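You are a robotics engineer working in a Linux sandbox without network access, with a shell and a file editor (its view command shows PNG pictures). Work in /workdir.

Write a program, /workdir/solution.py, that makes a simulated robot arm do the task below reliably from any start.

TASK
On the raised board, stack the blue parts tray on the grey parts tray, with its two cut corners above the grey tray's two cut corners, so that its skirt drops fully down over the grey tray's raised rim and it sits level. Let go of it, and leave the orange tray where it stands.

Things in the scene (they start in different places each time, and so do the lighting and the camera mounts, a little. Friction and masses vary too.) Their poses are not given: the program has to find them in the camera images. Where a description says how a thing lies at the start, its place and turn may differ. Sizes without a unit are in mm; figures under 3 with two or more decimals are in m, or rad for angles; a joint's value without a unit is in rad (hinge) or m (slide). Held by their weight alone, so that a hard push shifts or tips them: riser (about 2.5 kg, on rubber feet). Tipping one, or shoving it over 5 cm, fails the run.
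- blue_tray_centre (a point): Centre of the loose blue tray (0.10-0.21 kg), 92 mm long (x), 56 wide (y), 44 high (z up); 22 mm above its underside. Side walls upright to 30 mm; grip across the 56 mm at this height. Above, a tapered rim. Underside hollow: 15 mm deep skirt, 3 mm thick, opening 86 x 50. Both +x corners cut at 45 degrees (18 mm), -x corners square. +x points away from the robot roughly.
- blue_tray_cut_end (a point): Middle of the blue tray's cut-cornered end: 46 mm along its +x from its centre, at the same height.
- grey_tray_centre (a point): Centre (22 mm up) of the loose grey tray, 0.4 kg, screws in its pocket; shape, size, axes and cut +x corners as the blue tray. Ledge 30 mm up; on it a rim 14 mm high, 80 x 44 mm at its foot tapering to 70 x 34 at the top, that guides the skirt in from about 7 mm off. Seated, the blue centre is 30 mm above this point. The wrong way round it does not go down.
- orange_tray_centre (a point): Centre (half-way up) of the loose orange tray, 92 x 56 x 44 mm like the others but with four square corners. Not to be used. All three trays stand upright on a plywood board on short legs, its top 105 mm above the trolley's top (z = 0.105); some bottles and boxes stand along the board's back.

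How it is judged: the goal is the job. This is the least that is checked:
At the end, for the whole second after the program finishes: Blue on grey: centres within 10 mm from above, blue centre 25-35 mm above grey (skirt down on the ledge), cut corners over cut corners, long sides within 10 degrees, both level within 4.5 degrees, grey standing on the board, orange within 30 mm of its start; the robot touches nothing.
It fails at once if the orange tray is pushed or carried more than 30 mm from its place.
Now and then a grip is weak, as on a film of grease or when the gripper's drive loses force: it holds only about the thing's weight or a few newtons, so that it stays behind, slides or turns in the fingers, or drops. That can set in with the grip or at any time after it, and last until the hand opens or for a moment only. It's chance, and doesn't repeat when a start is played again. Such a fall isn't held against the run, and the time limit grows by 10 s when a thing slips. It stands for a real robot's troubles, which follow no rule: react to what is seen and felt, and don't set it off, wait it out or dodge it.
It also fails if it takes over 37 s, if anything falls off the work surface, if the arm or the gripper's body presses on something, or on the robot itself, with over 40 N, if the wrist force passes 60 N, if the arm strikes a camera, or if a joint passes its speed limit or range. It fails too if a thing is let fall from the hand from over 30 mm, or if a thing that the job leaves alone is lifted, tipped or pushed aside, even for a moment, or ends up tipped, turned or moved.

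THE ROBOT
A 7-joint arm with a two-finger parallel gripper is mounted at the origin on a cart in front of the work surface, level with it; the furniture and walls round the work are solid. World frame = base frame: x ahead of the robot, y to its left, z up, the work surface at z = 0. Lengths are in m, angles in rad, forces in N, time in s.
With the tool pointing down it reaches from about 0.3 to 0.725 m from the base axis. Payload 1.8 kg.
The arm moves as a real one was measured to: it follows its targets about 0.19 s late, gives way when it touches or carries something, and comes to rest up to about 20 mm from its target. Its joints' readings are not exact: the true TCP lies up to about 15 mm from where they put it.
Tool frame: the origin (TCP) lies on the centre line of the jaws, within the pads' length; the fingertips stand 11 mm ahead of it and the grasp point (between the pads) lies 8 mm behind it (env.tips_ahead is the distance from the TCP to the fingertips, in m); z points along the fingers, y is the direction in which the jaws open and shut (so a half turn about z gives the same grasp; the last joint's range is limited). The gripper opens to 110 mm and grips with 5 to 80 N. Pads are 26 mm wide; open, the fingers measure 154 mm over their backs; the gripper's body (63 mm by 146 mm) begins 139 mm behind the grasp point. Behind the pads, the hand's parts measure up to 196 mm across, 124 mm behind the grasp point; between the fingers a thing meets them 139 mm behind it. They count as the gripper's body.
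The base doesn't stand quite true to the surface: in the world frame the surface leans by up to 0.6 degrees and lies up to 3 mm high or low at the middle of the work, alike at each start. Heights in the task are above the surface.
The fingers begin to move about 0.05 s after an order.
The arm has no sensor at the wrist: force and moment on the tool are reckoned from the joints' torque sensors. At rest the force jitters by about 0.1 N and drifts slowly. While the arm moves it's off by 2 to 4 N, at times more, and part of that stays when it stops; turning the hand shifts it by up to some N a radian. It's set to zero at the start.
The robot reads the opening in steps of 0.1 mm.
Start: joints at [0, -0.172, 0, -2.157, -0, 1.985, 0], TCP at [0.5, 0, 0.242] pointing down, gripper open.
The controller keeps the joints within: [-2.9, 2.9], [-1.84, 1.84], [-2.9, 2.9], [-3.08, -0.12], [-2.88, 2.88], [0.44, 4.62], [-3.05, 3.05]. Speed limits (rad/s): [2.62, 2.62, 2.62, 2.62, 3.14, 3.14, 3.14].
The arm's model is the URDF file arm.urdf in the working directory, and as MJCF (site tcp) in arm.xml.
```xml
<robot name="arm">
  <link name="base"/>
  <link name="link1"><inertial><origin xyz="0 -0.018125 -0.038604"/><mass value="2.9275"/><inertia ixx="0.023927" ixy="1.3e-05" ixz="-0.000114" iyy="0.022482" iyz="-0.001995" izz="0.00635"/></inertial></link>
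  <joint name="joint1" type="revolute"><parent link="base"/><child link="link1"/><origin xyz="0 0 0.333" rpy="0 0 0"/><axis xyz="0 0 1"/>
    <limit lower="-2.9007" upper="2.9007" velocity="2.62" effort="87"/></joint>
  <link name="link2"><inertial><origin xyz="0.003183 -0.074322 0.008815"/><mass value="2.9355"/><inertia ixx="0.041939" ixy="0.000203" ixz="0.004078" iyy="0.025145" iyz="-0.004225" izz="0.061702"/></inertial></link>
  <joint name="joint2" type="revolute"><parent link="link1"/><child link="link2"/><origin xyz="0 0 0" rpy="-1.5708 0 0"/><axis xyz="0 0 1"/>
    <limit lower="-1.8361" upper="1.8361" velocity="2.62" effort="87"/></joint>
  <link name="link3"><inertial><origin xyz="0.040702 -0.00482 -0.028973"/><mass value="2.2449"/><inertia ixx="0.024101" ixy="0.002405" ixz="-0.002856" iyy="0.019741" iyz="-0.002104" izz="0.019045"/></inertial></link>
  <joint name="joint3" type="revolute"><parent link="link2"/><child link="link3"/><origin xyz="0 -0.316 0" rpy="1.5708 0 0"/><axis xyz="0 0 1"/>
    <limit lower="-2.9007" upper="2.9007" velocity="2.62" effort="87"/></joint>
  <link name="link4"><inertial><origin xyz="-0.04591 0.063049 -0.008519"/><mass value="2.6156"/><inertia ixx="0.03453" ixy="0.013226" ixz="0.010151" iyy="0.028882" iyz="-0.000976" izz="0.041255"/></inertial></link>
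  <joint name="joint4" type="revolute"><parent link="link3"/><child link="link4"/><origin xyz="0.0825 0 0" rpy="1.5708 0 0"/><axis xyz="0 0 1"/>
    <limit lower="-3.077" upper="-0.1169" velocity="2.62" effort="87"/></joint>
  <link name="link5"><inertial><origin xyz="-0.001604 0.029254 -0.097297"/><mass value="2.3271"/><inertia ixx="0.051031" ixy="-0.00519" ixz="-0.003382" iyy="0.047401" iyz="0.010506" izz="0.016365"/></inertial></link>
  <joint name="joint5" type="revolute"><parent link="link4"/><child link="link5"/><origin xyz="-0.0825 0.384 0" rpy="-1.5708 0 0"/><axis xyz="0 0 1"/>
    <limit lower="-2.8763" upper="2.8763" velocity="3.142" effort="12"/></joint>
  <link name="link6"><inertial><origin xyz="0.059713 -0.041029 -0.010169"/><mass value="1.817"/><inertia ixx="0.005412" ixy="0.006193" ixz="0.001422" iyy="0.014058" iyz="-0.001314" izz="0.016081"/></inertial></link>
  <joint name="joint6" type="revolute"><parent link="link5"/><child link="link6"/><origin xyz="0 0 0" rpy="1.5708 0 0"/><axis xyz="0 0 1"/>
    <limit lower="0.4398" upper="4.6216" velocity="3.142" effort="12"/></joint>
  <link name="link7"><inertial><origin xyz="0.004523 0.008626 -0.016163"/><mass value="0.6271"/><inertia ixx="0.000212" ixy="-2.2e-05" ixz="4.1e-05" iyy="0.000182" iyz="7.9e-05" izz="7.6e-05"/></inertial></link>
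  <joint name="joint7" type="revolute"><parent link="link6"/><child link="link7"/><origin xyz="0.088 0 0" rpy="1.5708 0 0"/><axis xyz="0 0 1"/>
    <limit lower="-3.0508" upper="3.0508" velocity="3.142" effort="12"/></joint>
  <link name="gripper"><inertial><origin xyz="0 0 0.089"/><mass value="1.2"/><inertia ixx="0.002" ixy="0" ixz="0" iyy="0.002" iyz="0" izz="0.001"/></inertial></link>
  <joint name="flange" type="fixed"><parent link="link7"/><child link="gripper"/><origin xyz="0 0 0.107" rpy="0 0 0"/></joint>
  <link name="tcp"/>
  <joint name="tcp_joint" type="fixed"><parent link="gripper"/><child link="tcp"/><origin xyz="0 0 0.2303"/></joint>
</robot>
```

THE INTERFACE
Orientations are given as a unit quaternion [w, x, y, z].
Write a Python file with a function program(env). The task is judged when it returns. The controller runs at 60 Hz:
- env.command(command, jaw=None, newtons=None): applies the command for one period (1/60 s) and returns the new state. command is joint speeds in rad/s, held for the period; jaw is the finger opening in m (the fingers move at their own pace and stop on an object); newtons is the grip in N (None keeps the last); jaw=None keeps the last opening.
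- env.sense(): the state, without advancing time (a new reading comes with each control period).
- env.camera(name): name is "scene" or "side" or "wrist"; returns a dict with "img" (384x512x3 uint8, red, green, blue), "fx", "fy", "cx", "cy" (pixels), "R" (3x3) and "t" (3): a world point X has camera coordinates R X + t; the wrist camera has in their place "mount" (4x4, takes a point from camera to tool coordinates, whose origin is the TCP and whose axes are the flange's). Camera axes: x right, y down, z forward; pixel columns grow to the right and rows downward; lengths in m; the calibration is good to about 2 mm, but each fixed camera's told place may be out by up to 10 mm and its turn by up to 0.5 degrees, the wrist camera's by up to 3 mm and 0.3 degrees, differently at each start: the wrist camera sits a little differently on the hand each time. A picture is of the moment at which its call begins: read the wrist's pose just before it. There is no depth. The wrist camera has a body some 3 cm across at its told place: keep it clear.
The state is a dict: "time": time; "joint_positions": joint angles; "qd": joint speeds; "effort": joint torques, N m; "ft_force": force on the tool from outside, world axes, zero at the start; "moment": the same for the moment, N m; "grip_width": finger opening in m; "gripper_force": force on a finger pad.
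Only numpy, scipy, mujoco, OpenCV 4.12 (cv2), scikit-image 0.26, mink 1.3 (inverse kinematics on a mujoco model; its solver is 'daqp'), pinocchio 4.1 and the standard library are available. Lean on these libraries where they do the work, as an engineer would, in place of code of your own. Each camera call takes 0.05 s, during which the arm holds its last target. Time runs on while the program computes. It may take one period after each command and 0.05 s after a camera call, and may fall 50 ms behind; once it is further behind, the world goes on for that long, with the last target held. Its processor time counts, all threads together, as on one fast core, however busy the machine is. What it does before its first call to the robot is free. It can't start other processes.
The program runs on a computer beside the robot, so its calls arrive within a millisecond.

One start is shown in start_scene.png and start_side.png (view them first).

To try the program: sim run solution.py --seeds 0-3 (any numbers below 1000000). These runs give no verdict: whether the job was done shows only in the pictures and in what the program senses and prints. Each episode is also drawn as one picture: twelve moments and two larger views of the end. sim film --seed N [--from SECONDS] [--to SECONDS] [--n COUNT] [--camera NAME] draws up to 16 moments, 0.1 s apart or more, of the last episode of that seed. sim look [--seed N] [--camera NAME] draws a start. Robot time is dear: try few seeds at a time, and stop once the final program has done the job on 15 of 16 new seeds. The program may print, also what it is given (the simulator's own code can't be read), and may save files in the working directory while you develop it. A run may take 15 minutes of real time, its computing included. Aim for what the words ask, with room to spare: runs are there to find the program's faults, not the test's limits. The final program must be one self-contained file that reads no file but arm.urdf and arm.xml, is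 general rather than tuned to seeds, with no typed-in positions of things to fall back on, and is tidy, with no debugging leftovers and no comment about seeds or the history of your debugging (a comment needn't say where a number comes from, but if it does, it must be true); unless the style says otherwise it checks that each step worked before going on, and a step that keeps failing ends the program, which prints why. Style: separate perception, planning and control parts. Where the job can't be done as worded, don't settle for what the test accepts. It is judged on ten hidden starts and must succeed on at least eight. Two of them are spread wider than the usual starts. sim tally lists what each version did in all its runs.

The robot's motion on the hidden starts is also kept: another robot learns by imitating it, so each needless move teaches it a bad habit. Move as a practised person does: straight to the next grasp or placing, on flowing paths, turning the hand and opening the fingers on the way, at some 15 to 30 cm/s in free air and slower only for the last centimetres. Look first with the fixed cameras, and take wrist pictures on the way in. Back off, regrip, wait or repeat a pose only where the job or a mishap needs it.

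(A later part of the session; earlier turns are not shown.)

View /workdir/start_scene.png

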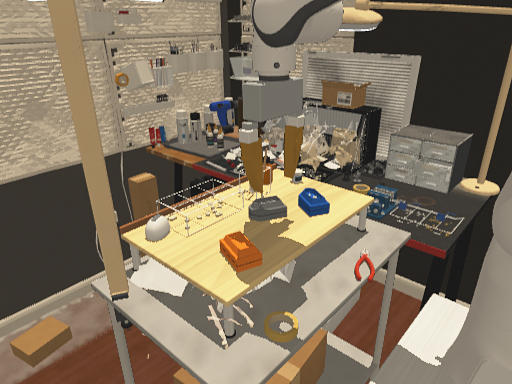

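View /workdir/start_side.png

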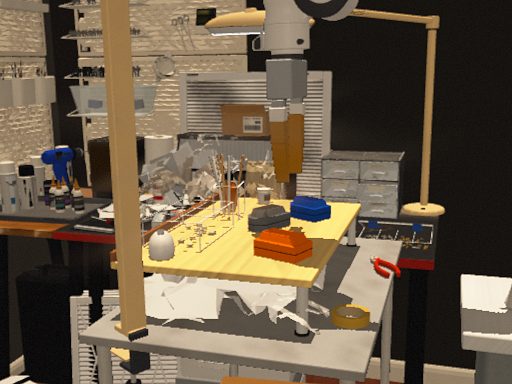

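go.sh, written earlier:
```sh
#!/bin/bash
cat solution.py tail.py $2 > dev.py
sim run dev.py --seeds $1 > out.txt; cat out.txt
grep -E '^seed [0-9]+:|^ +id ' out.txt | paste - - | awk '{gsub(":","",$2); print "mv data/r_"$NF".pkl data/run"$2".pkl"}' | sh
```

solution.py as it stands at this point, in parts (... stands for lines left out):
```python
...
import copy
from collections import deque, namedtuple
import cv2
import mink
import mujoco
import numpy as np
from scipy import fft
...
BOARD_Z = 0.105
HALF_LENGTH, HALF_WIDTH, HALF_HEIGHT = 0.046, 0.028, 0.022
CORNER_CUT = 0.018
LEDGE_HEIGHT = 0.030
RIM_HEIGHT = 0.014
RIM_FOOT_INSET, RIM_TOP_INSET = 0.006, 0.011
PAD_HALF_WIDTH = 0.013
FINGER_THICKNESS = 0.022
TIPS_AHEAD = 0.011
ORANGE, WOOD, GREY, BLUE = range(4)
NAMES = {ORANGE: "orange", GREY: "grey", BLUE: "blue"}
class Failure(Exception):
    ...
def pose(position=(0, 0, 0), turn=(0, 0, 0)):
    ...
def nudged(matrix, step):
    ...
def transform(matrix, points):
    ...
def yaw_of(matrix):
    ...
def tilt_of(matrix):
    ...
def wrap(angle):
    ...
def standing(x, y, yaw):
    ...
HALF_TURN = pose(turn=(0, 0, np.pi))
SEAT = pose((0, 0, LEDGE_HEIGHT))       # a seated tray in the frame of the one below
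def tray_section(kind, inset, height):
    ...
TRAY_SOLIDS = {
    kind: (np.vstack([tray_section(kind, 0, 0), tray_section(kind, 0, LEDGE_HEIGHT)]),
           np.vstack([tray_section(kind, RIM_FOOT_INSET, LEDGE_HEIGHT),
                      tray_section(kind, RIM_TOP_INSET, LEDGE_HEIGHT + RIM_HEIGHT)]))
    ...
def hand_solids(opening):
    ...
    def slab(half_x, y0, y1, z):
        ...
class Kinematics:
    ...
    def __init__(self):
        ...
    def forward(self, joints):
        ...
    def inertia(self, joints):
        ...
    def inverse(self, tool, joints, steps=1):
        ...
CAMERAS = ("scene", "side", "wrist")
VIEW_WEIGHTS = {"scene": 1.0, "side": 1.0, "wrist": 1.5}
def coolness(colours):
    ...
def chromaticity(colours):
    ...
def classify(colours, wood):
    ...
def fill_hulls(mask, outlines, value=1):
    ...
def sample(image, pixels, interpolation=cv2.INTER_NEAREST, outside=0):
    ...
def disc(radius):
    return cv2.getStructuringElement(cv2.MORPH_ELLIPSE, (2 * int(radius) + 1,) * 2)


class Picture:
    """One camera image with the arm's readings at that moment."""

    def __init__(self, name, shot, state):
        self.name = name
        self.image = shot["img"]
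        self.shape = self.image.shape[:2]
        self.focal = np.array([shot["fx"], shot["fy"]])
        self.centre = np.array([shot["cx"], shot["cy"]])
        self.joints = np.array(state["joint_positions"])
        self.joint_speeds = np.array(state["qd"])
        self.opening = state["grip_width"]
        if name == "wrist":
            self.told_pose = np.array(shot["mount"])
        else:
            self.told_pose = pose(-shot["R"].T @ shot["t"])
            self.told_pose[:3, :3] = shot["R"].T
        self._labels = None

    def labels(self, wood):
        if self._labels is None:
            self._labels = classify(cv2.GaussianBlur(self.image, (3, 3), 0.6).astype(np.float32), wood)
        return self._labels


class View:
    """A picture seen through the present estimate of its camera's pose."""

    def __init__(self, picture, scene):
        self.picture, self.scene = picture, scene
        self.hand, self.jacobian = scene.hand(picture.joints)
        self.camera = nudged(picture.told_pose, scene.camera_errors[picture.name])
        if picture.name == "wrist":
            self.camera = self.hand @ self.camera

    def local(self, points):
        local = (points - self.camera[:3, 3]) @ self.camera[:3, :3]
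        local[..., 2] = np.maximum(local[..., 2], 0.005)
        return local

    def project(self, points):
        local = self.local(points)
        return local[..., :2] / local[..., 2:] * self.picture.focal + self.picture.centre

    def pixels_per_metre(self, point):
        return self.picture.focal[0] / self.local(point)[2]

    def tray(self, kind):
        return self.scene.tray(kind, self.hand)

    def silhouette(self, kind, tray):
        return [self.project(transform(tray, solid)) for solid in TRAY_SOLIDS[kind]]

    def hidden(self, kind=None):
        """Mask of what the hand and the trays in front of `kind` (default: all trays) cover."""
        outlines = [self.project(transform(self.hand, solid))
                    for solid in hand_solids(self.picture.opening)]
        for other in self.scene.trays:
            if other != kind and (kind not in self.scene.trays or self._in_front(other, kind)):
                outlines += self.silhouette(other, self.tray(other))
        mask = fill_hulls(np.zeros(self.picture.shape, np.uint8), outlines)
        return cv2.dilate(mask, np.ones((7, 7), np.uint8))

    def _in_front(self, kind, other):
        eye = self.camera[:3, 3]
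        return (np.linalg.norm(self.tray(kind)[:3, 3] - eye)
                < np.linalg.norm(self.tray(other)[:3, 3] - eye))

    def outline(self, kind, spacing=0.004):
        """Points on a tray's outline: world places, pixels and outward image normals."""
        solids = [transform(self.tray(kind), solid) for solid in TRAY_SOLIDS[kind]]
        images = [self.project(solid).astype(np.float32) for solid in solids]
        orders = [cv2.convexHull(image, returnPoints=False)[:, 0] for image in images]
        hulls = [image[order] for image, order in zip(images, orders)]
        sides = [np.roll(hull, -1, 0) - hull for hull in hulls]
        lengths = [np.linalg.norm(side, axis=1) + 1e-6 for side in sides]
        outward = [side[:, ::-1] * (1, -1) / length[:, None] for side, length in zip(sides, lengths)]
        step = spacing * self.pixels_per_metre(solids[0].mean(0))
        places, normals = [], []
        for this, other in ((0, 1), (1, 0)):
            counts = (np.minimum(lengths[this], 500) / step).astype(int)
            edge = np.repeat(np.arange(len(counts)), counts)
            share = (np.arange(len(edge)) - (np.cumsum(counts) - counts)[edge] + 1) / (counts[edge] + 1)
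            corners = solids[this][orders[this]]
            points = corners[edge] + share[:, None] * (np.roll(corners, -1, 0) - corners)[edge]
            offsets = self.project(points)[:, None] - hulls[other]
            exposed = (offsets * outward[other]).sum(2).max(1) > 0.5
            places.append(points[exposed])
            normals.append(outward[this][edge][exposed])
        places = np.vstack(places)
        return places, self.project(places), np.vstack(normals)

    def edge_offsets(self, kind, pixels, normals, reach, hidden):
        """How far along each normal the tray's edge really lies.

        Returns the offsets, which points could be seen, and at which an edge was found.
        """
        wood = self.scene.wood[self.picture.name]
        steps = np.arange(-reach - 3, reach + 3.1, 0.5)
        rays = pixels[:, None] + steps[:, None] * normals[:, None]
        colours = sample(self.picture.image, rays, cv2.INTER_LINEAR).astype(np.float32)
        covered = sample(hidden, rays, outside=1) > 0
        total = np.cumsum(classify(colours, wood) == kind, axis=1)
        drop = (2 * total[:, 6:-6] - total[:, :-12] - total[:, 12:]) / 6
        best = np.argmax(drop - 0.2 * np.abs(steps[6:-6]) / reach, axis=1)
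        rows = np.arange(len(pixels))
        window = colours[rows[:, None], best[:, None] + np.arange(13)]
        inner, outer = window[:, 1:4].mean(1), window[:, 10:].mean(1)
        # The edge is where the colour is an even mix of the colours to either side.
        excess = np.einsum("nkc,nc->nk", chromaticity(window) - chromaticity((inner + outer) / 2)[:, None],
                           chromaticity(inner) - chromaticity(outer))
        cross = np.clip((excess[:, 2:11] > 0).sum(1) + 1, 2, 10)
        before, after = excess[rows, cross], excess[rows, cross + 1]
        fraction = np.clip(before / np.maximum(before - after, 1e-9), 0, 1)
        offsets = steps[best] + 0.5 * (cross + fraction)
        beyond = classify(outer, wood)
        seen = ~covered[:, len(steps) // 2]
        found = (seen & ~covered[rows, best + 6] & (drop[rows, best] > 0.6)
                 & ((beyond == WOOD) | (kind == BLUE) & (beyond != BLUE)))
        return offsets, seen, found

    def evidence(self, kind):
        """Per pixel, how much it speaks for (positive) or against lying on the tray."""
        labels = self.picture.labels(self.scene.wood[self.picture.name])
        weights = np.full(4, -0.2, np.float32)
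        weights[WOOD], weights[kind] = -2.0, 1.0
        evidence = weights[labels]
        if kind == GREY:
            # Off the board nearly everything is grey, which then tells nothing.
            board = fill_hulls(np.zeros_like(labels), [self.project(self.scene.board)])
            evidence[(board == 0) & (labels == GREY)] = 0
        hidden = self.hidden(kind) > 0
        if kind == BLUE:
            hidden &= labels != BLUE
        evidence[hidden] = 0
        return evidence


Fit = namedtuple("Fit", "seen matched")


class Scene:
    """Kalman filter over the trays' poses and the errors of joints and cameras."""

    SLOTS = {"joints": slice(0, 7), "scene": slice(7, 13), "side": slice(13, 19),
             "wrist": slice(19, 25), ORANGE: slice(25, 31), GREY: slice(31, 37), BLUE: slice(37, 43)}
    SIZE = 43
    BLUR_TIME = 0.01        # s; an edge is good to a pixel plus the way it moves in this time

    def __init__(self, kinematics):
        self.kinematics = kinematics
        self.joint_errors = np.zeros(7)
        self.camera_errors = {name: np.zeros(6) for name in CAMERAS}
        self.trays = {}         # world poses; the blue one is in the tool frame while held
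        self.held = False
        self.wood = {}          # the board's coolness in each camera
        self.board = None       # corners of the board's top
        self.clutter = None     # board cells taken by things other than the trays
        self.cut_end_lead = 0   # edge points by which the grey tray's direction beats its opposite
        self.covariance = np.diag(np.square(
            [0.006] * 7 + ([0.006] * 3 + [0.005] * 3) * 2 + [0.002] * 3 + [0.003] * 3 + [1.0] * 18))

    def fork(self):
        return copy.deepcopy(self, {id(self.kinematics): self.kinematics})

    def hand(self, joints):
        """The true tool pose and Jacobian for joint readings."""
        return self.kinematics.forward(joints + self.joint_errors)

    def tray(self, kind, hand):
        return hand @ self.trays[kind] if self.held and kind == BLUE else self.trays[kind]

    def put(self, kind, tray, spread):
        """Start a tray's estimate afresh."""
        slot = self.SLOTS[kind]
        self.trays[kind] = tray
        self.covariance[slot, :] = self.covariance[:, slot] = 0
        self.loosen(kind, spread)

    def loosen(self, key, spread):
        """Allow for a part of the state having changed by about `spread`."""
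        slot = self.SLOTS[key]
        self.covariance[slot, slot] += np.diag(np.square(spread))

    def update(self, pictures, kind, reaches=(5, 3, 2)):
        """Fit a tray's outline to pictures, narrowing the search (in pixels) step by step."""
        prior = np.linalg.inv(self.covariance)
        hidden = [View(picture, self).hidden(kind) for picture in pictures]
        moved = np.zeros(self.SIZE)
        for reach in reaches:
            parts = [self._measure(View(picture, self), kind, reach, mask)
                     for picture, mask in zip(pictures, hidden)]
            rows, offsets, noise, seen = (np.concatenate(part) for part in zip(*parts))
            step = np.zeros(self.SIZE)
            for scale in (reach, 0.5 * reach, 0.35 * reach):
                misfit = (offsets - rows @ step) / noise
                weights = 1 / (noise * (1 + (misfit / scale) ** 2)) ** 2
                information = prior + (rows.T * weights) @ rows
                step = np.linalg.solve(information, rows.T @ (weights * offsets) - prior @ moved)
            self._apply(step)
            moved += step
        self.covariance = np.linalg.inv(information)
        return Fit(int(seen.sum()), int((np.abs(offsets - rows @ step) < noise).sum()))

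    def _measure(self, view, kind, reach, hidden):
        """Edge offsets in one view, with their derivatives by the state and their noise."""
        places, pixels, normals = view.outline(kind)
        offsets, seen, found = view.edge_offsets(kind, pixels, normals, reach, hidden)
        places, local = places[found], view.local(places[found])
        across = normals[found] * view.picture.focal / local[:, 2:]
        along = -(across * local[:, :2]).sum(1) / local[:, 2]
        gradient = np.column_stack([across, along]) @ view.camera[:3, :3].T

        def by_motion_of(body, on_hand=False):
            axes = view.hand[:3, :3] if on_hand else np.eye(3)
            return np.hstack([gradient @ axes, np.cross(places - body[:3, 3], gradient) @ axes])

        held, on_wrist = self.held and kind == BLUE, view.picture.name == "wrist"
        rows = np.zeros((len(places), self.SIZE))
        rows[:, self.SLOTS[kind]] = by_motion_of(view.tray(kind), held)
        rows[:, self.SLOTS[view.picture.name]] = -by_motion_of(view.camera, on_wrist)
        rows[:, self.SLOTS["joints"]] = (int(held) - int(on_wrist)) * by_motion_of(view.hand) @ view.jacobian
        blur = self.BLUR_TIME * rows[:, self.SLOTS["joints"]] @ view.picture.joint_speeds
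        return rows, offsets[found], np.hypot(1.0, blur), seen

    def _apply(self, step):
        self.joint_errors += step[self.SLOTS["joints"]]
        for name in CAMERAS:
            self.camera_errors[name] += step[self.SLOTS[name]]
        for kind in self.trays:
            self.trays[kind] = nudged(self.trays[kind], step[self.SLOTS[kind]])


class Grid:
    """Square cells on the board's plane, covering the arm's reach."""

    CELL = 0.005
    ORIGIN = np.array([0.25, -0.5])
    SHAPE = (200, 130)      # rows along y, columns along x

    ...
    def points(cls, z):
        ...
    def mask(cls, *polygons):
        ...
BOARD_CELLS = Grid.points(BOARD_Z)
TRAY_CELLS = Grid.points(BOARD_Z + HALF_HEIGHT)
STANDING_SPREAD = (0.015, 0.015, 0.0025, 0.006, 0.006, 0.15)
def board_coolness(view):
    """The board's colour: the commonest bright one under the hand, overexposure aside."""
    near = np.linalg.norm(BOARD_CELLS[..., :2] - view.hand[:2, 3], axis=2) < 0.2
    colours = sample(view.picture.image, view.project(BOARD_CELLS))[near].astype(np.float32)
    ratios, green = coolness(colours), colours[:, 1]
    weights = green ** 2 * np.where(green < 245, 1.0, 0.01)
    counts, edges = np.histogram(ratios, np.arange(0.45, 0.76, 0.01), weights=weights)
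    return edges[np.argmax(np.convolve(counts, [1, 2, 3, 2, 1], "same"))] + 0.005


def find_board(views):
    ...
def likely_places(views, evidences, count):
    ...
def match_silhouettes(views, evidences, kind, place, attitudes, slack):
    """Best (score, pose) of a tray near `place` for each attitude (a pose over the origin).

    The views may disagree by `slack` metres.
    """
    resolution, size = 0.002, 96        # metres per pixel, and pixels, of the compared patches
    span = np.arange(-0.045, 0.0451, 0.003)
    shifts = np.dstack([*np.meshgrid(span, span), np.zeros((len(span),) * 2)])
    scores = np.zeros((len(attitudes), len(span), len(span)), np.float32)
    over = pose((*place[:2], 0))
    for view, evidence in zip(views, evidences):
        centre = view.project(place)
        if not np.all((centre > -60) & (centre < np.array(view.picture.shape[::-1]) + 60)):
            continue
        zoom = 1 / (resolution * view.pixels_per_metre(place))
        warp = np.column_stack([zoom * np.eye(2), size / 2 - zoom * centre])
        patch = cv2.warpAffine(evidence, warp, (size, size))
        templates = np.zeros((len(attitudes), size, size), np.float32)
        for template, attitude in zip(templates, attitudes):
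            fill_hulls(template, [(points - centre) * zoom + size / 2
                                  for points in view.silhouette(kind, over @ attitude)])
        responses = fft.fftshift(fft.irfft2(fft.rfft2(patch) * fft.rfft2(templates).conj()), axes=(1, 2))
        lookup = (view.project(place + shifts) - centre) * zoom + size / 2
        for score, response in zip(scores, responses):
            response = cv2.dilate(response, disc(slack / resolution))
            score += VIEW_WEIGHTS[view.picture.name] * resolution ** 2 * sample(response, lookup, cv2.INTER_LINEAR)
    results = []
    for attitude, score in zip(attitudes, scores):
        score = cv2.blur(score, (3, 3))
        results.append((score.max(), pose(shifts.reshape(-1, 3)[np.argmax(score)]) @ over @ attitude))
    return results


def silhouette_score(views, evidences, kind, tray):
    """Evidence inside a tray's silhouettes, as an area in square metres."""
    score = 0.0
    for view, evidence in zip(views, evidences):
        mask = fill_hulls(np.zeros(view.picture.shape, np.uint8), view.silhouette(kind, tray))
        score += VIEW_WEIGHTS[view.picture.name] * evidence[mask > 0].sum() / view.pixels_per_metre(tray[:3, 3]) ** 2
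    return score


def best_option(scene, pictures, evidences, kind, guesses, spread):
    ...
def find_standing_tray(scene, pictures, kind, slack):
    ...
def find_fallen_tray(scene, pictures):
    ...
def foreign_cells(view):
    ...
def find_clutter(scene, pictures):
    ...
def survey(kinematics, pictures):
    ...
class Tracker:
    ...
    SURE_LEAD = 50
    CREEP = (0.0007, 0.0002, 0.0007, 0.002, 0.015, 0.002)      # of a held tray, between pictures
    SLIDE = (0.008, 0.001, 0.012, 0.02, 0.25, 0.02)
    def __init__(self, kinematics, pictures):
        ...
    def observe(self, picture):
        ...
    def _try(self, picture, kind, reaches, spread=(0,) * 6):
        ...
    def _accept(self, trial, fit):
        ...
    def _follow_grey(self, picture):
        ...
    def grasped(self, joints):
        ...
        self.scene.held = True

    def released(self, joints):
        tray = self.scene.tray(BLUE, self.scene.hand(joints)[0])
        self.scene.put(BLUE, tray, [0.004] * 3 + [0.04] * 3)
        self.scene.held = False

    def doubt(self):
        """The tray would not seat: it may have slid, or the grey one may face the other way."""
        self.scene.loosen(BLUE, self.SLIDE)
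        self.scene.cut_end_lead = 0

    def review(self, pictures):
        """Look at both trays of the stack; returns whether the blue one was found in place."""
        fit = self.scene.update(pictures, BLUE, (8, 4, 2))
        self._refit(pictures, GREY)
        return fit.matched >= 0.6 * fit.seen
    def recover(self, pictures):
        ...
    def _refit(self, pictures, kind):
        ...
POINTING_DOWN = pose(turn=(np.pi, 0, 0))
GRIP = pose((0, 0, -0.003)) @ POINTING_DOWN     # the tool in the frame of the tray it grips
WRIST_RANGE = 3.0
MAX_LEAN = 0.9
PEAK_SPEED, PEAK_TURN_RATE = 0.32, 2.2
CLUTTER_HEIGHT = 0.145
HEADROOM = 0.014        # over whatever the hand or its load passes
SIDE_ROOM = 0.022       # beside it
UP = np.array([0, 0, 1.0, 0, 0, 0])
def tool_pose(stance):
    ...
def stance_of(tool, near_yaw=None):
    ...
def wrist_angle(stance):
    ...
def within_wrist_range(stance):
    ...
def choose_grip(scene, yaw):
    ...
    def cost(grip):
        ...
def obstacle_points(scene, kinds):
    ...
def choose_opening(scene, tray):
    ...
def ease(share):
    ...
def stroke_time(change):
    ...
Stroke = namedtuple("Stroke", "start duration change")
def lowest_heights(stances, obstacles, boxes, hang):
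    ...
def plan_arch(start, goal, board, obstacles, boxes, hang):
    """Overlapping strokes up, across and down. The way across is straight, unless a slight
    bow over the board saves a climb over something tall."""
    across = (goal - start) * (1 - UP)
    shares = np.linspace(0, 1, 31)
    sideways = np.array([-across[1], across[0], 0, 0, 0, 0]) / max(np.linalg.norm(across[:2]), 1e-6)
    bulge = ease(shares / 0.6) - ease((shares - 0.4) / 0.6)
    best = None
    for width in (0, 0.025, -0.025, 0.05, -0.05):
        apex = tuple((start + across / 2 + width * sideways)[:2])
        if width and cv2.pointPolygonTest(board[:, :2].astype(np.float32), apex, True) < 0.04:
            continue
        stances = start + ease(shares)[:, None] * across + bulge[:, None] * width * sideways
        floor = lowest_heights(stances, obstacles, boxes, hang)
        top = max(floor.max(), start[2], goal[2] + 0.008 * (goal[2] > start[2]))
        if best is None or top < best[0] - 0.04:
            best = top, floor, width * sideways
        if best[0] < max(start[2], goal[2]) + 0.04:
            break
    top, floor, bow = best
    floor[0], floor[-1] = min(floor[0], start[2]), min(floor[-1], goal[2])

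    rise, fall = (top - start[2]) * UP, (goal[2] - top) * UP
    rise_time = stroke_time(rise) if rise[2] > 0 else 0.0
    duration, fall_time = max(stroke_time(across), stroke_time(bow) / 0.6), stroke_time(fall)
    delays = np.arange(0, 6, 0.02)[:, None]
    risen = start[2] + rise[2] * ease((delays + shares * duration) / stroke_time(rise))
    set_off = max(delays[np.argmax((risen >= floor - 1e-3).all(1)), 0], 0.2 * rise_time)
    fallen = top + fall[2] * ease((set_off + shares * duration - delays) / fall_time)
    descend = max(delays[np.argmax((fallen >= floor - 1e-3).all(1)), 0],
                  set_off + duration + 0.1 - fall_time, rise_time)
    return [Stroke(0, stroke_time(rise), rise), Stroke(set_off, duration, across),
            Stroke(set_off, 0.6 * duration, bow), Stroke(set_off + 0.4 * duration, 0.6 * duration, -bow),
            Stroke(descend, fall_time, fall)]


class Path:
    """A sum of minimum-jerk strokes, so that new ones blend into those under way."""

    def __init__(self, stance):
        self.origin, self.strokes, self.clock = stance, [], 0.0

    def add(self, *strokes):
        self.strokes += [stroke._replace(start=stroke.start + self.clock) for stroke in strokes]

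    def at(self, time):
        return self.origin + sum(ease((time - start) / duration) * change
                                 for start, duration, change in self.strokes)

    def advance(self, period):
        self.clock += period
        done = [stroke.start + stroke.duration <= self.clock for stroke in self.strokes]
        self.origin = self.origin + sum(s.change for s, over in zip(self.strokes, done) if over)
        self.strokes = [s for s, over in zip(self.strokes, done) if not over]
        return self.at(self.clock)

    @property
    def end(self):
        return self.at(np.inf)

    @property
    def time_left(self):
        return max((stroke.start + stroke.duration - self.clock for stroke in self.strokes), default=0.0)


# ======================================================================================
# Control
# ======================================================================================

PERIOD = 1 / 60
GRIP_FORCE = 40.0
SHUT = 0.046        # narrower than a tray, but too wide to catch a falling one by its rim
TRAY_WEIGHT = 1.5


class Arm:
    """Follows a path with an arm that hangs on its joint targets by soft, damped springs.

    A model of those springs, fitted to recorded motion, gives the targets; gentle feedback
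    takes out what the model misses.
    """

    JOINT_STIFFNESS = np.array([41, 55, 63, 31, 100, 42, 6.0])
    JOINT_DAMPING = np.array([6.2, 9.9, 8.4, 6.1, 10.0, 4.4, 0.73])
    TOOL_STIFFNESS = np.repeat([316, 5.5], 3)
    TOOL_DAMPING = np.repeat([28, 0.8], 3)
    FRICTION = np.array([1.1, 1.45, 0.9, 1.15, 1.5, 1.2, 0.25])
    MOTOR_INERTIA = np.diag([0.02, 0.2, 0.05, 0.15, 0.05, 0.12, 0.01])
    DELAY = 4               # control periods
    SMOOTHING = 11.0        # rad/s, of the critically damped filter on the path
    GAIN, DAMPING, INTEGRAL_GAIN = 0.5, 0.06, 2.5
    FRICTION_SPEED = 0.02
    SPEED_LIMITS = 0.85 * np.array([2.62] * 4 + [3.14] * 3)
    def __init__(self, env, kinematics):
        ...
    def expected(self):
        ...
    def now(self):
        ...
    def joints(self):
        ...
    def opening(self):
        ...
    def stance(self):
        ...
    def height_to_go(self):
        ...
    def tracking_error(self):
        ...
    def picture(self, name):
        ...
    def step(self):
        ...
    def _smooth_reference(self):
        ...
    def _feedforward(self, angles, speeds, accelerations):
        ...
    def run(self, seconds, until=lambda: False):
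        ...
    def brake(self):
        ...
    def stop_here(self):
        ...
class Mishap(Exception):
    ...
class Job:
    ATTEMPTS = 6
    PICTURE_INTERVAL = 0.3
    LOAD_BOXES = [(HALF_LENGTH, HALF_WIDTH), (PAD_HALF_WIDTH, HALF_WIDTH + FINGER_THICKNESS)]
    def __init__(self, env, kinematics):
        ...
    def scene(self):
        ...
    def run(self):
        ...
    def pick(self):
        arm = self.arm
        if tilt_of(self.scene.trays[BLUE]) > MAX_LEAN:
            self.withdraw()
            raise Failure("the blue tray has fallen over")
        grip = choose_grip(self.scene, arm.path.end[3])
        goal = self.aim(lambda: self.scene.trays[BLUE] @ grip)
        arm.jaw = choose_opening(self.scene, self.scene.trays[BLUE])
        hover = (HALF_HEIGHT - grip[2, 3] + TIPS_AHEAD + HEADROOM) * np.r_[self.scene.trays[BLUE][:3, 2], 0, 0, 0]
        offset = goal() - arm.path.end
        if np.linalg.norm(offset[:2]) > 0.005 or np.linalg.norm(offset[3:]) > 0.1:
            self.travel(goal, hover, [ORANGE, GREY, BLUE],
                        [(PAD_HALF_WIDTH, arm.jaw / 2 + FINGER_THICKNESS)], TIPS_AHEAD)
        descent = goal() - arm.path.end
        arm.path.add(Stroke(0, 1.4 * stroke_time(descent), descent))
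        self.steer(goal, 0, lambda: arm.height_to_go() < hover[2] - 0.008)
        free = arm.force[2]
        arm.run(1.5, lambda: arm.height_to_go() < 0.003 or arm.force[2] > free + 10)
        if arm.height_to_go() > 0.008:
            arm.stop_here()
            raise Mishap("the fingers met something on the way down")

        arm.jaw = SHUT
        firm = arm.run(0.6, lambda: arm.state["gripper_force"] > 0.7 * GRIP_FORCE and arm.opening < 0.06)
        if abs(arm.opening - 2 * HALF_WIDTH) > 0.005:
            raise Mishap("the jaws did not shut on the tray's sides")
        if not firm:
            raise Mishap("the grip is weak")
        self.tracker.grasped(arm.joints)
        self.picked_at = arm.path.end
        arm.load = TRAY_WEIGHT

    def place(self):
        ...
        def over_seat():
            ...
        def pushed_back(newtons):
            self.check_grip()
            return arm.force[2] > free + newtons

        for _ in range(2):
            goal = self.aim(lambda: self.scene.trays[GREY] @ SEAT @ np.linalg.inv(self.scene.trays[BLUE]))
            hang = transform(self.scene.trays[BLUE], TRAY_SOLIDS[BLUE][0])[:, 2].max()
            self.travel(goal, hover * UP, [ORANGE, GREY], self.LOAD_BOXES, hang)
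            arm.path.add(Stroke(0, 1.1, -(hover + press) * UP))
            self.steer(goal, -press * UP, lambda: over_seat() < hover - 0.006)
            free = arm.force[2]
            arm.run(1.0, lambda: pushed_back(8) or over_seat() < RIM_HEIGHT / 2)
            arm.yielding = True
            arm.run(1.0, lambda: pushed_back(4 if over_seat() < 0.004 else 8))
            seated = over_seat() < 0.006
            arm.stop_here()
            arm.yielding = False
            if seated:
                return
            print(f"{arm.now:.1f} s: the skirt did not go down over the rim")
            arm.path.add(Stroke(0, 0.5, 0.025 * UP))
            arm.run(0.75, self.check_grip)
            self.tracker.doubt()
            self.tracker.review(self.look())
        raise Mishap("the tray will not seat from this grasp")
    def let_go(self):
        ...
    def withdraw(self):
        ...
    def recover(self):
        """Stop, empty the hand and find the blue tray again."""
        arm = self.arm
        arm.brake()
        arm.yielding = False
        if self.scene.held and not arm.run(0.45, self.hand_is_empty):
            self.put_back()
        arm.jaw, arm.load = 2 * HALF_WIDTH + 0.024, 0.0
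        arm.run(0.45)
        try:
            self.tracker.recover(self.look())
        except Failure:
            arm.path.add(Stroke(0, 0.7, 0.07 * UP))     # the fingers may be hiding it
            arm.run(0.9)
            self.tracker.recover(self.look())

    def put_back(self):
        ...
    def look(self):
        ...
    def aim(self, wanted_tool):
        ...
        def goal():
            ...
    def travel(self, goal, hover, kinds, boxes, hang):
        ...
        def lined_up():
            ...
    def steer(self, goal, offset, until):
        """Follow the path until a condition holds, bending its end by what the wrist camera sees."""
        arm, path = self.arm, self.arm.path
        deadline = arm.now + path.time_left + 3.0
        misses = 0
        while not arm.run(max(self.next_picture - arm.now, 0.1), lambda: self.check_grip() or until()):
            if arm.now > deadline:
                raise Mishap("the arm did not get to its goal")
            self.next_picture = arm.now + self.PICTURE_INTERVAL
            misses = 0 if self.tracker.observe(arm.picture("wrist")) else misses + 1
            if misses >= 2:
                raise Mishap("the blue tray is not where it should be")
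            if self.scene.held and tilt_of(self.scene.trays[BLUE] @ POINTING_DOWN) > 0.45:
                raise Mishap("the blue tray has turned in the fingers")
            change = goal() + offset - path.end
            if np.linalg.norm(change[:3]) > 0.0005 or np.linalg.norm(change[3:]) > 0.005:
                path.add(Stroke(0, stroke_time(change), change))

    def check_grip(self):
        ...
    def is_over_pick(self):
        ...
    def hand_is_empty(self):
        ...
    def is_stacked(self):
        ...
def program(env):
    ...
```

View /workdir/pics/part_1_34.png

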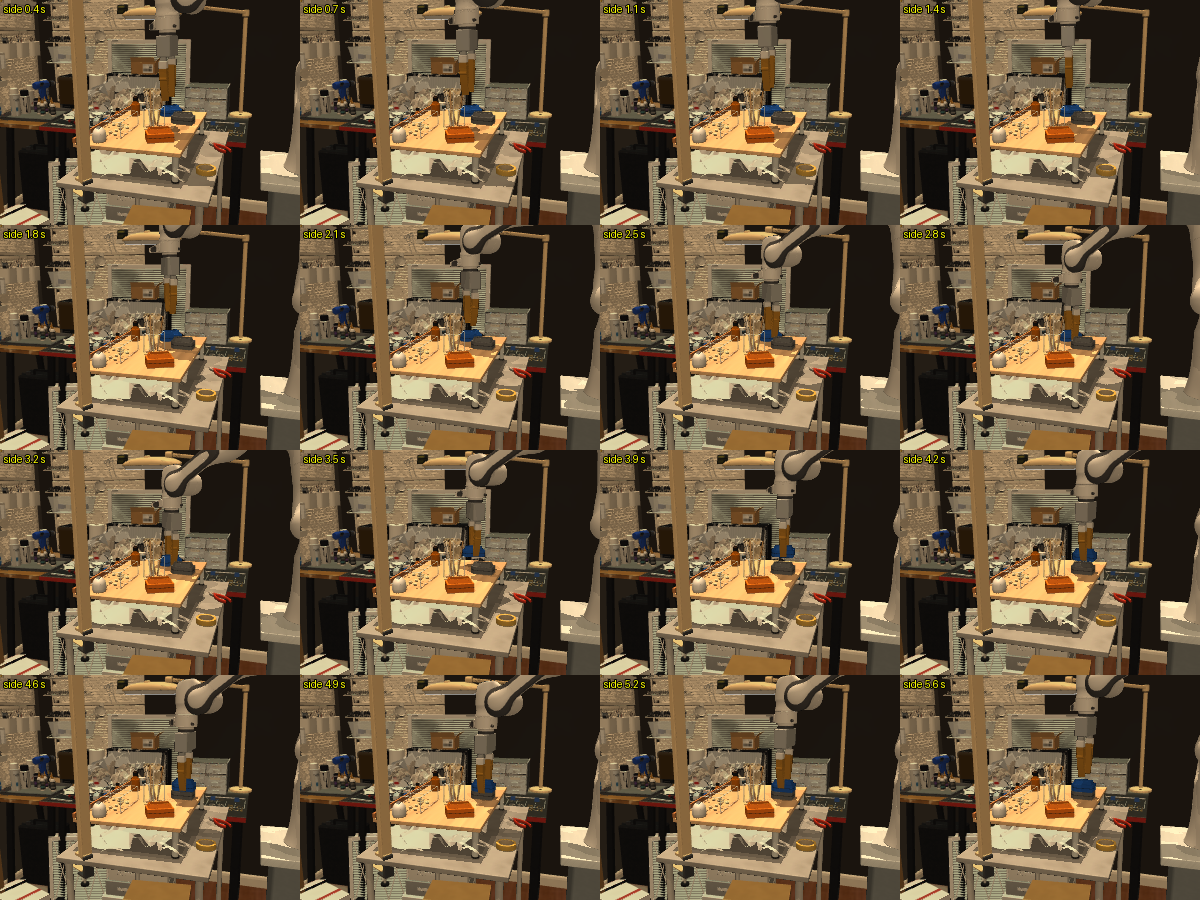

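```bash
cd /workdir; python - <<'E'
s=open('solution.py').read()
def rep(a,b):
    global s
    assert a in s,a
    s=s.replace(a,b)
rep('''    def doubt(self):
        """The tray would not seat: it may have slid, or the grey one may face the other way."""
        self.scene.loosen(BLUE, self.SLIDE)
        self.scene.cut_end_lead = 0
''','''    def doubt(self, pictures):
        """The tray would not seat: it may have slid, or the grey one may face the other way."""
        self.scene.loosen(BLUE, self.SLIDE)
        self.scene.update(pictures, BLUE, (8, 4, 2))
        grey = self.scene.trays[GREY]
        evidences = [View(picture, self.scene).evidence(GREY) for picture in pictures]
        self.scene, lead = best_option(self.scene, pictures, evidences, GREY,
                                       [grey, grey @ HALF_TURN], STANDING_SPREAD)
        self.scene.cut_end_lead = lead
''')
rep('''            self.tracker.doubt()
            self.tracker.review(self.look())
''','''            self.tracker.doubt(self.look())
''')
rep('''            change = goal() + offset - path.end
''','''            change = goal() + offset - path.end
            if np.linalg.norm(change[:2]) > 0.03 or abs(change[3]) > 0.4:
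                raise Mishap("a tray does not lie as it first seemed to")
''')
rep('''            score += VIEW_WEIGHTS[view.picture.name] * resolution ** 2 * sample(response, lookup, cv2.INTER_LINEAR)
''','''            areas = resolution ** 2 * sample(response, lookup, cv2.INTER_LINEAR)
            score += VIEW_WEIGHTS[view.picture.name] * areas
''')
rep('''        score += VIEW_WEIGHTS[view.picture.name] * evidence[mask > 0].sum() / view.pixels_per_metre(tray[:3, 3]) ** 2
''','''        area = evidence[mask > 0].sum() / view.pixels_per_metre(tray[:3, 3]) ** 2
        score += VIEW_WEIGHTS[view.picture.name] * area
''')
rep('''        hover = (HALF_HEIGHT - grip[2, 3] + TIPS_AHEAD + HEADROOM) * np.r_[self.scene.trays[BLUE][:3, 2], 0, 0, 0]
''','''        tray_up = np.r_[self.scene.trays[BLUE][:3, 2], 0, 0, 0]
        hover = (HALF_HEIGHT - grip[2, 3] + TIPS_AHEAD + HEADROOM) * tray_up
''')
rep('''    A model of those springs, fitted to recorded motion, gives the targets; gentle feedback
    takes out what the model misses.
''','''    A model of those springs gives the targets; gentle feedback takes out what it misses.
''')
rep("The board's colour: the commonest","The board's coolness: the commonest")
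rep("covering the arm's reach.","covering the arm's reach ahead of it.")
rep("Stop, empty the hand and find","Stop, empty the hand safely and find")
rep("        arm.run(0.45)\n        try:","        arm.run(0.45)       # for the jaws to open and the tray to settle\n        try:")
open('solution.py','w').write(s)
E
grep -n -E 'DBG|seed|pickle' solution.py
cat > miss.py <<'E'

# development: aim the first placing 12 mm off, so that the skirt lands on the rim
_aim=Job.aim;_c=[0]
def _a(self,w):
    g=_aim(self,w);_c[0]+=self.scene.held
    if self.scene.held and _c[0]==1:
        return lambda:g()+np.r_[self.scene.trays[GREY][:3,1]*.012,0,0,0]
    return g
Job.aim=_a
E
./go.sh 33 miss.py | grep -v -E '__init__| id '; sim run solution.py --seeds 1000-1007 | tee f1.txt
```

```text
seed 33: ran (7.25 s, 0.17 s of it while the program computed)
  peaks (forces smoothed over 0.04 s; joint_speed as a share of its limit): {'wrist_N': 12.13, 'joint_speed': 0.27}
  printed:
      [pick 1.97] rel [-83.1 362.6 -31.4  -0.    0.1   7. ] F [-1.  -0.3  0.3] err [-0.3  1.1 -0.6] w 53.9
      [place 4.93] rel [ 1.  10.8  1.5 -0.2 -0.3 -0.2] F [-3.  -0.9  8.9] err [ 0.6 -1.2  1.9] w 53.9
      [is_stacked 5.80] rel [ 0.6  5.1  0.8 -0.7  0.3 -0. ] F [-0.3 -0.7  0.2] err [-0.3 -0.7  0.6] w 80.0
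    the blue tray sits on the grey tray
seed 33 drawn, picture: /workdir/pics/film_87_33.png
1 run
seed 1000: ran (6.46 s, 0.19 s of it while the program computed)
  peaks (forces smoothed over 0.04 s; joint_speed as a share of its limit): {'wrist_N': 6.39, 'joint_speed': 0.37}
  printed:
    the blue tray sits on the grey tray
seed 1001: ran (6.27 s, 0.12 s of it while the program computed)
  peaks (forces smoothed over 0.04 s; joint_speed as a share of its limit): {'wrist_N': 7.68, 'joint_speed': 0.44}
  printed:
    the blue tray sits on the grey tray
seed 1002: ran (6.72 s, 0.12 s of it while the program computed)
  peaks (forces smoothed over 0.04 s; joint_speed as a share of its limit): {'wrist_N': 6.01, 'joint_speed': 0.28}
  printed:
    the blue tray sits on the grey tray
seed 1003: ran (5.98 s, 0.15 s of it while the program computed)
  peaks (forces smoothed over 0.04 s; joint_speed as a share of its limit): {'wrist_N': 7.25, 'joint_speed': 0.57}
  printed:
    the blue tray sits on the grey tray
seed 1004: ran (6.12 s, 0.11 s of it while the program computed)
  peaks (forces smoothed over 0.04 s; joint_speed as a share of its limit): {'wrist_N': 5.67, 'joint_speed': 0.41}
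  printed:
    the blue tray sits on the grey tray
seed 1005: ran (6.35 s, 0.12 s of it while the program computed)
  peaks (forces smoothed over 0.04 s; joint_speed as a share of its limit): {'wrist_N': 6.03, 'joint_speed': 0.63}
  printed:
    the blue tray sits on the grey tray
seed 1006: ran (7.15 s, 0.18 s of it while the program computed)
  peaks (forces smoothed over 0.04 s; joint_speed as a share of its limit): {'wrist_N': 3.26, 'joint_speed': 0.69}
  printed:
    the blue tray sits on the grey tray
seed 1007: ran (8.32 s, 0.13 s of it while the program computed)
  peaks (forces smoothed over 0.04 s; joint_speed as a share of its limit): {'wrist_N': 7.04, 'joint_speed': 0.41}
  printed:
    the blue tray sits on the grey tray
seed 1000 drawn, picture: /workdir/pics/film_95_1000.png
seed 1001 drawn, picture: /workdir/pics/film_95_1001.png
seed 1002 drawn, picture: /workdir/pics/film_95_1002.png
seed 1003 drawn, picture: /workdir/pics/film_95_1003.png
seed 1004 drawn, picture: /workdir/pics/film_95_1004.png
seed 1005 drawn, picture: /workdir/pics/film_95_1005.png
seed 1006 drawn, picture: /workdir/pics/film_95_1006.png
seed 1007 drawn, picture: /workdir/pics/film_95_1007.png
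8 run
```

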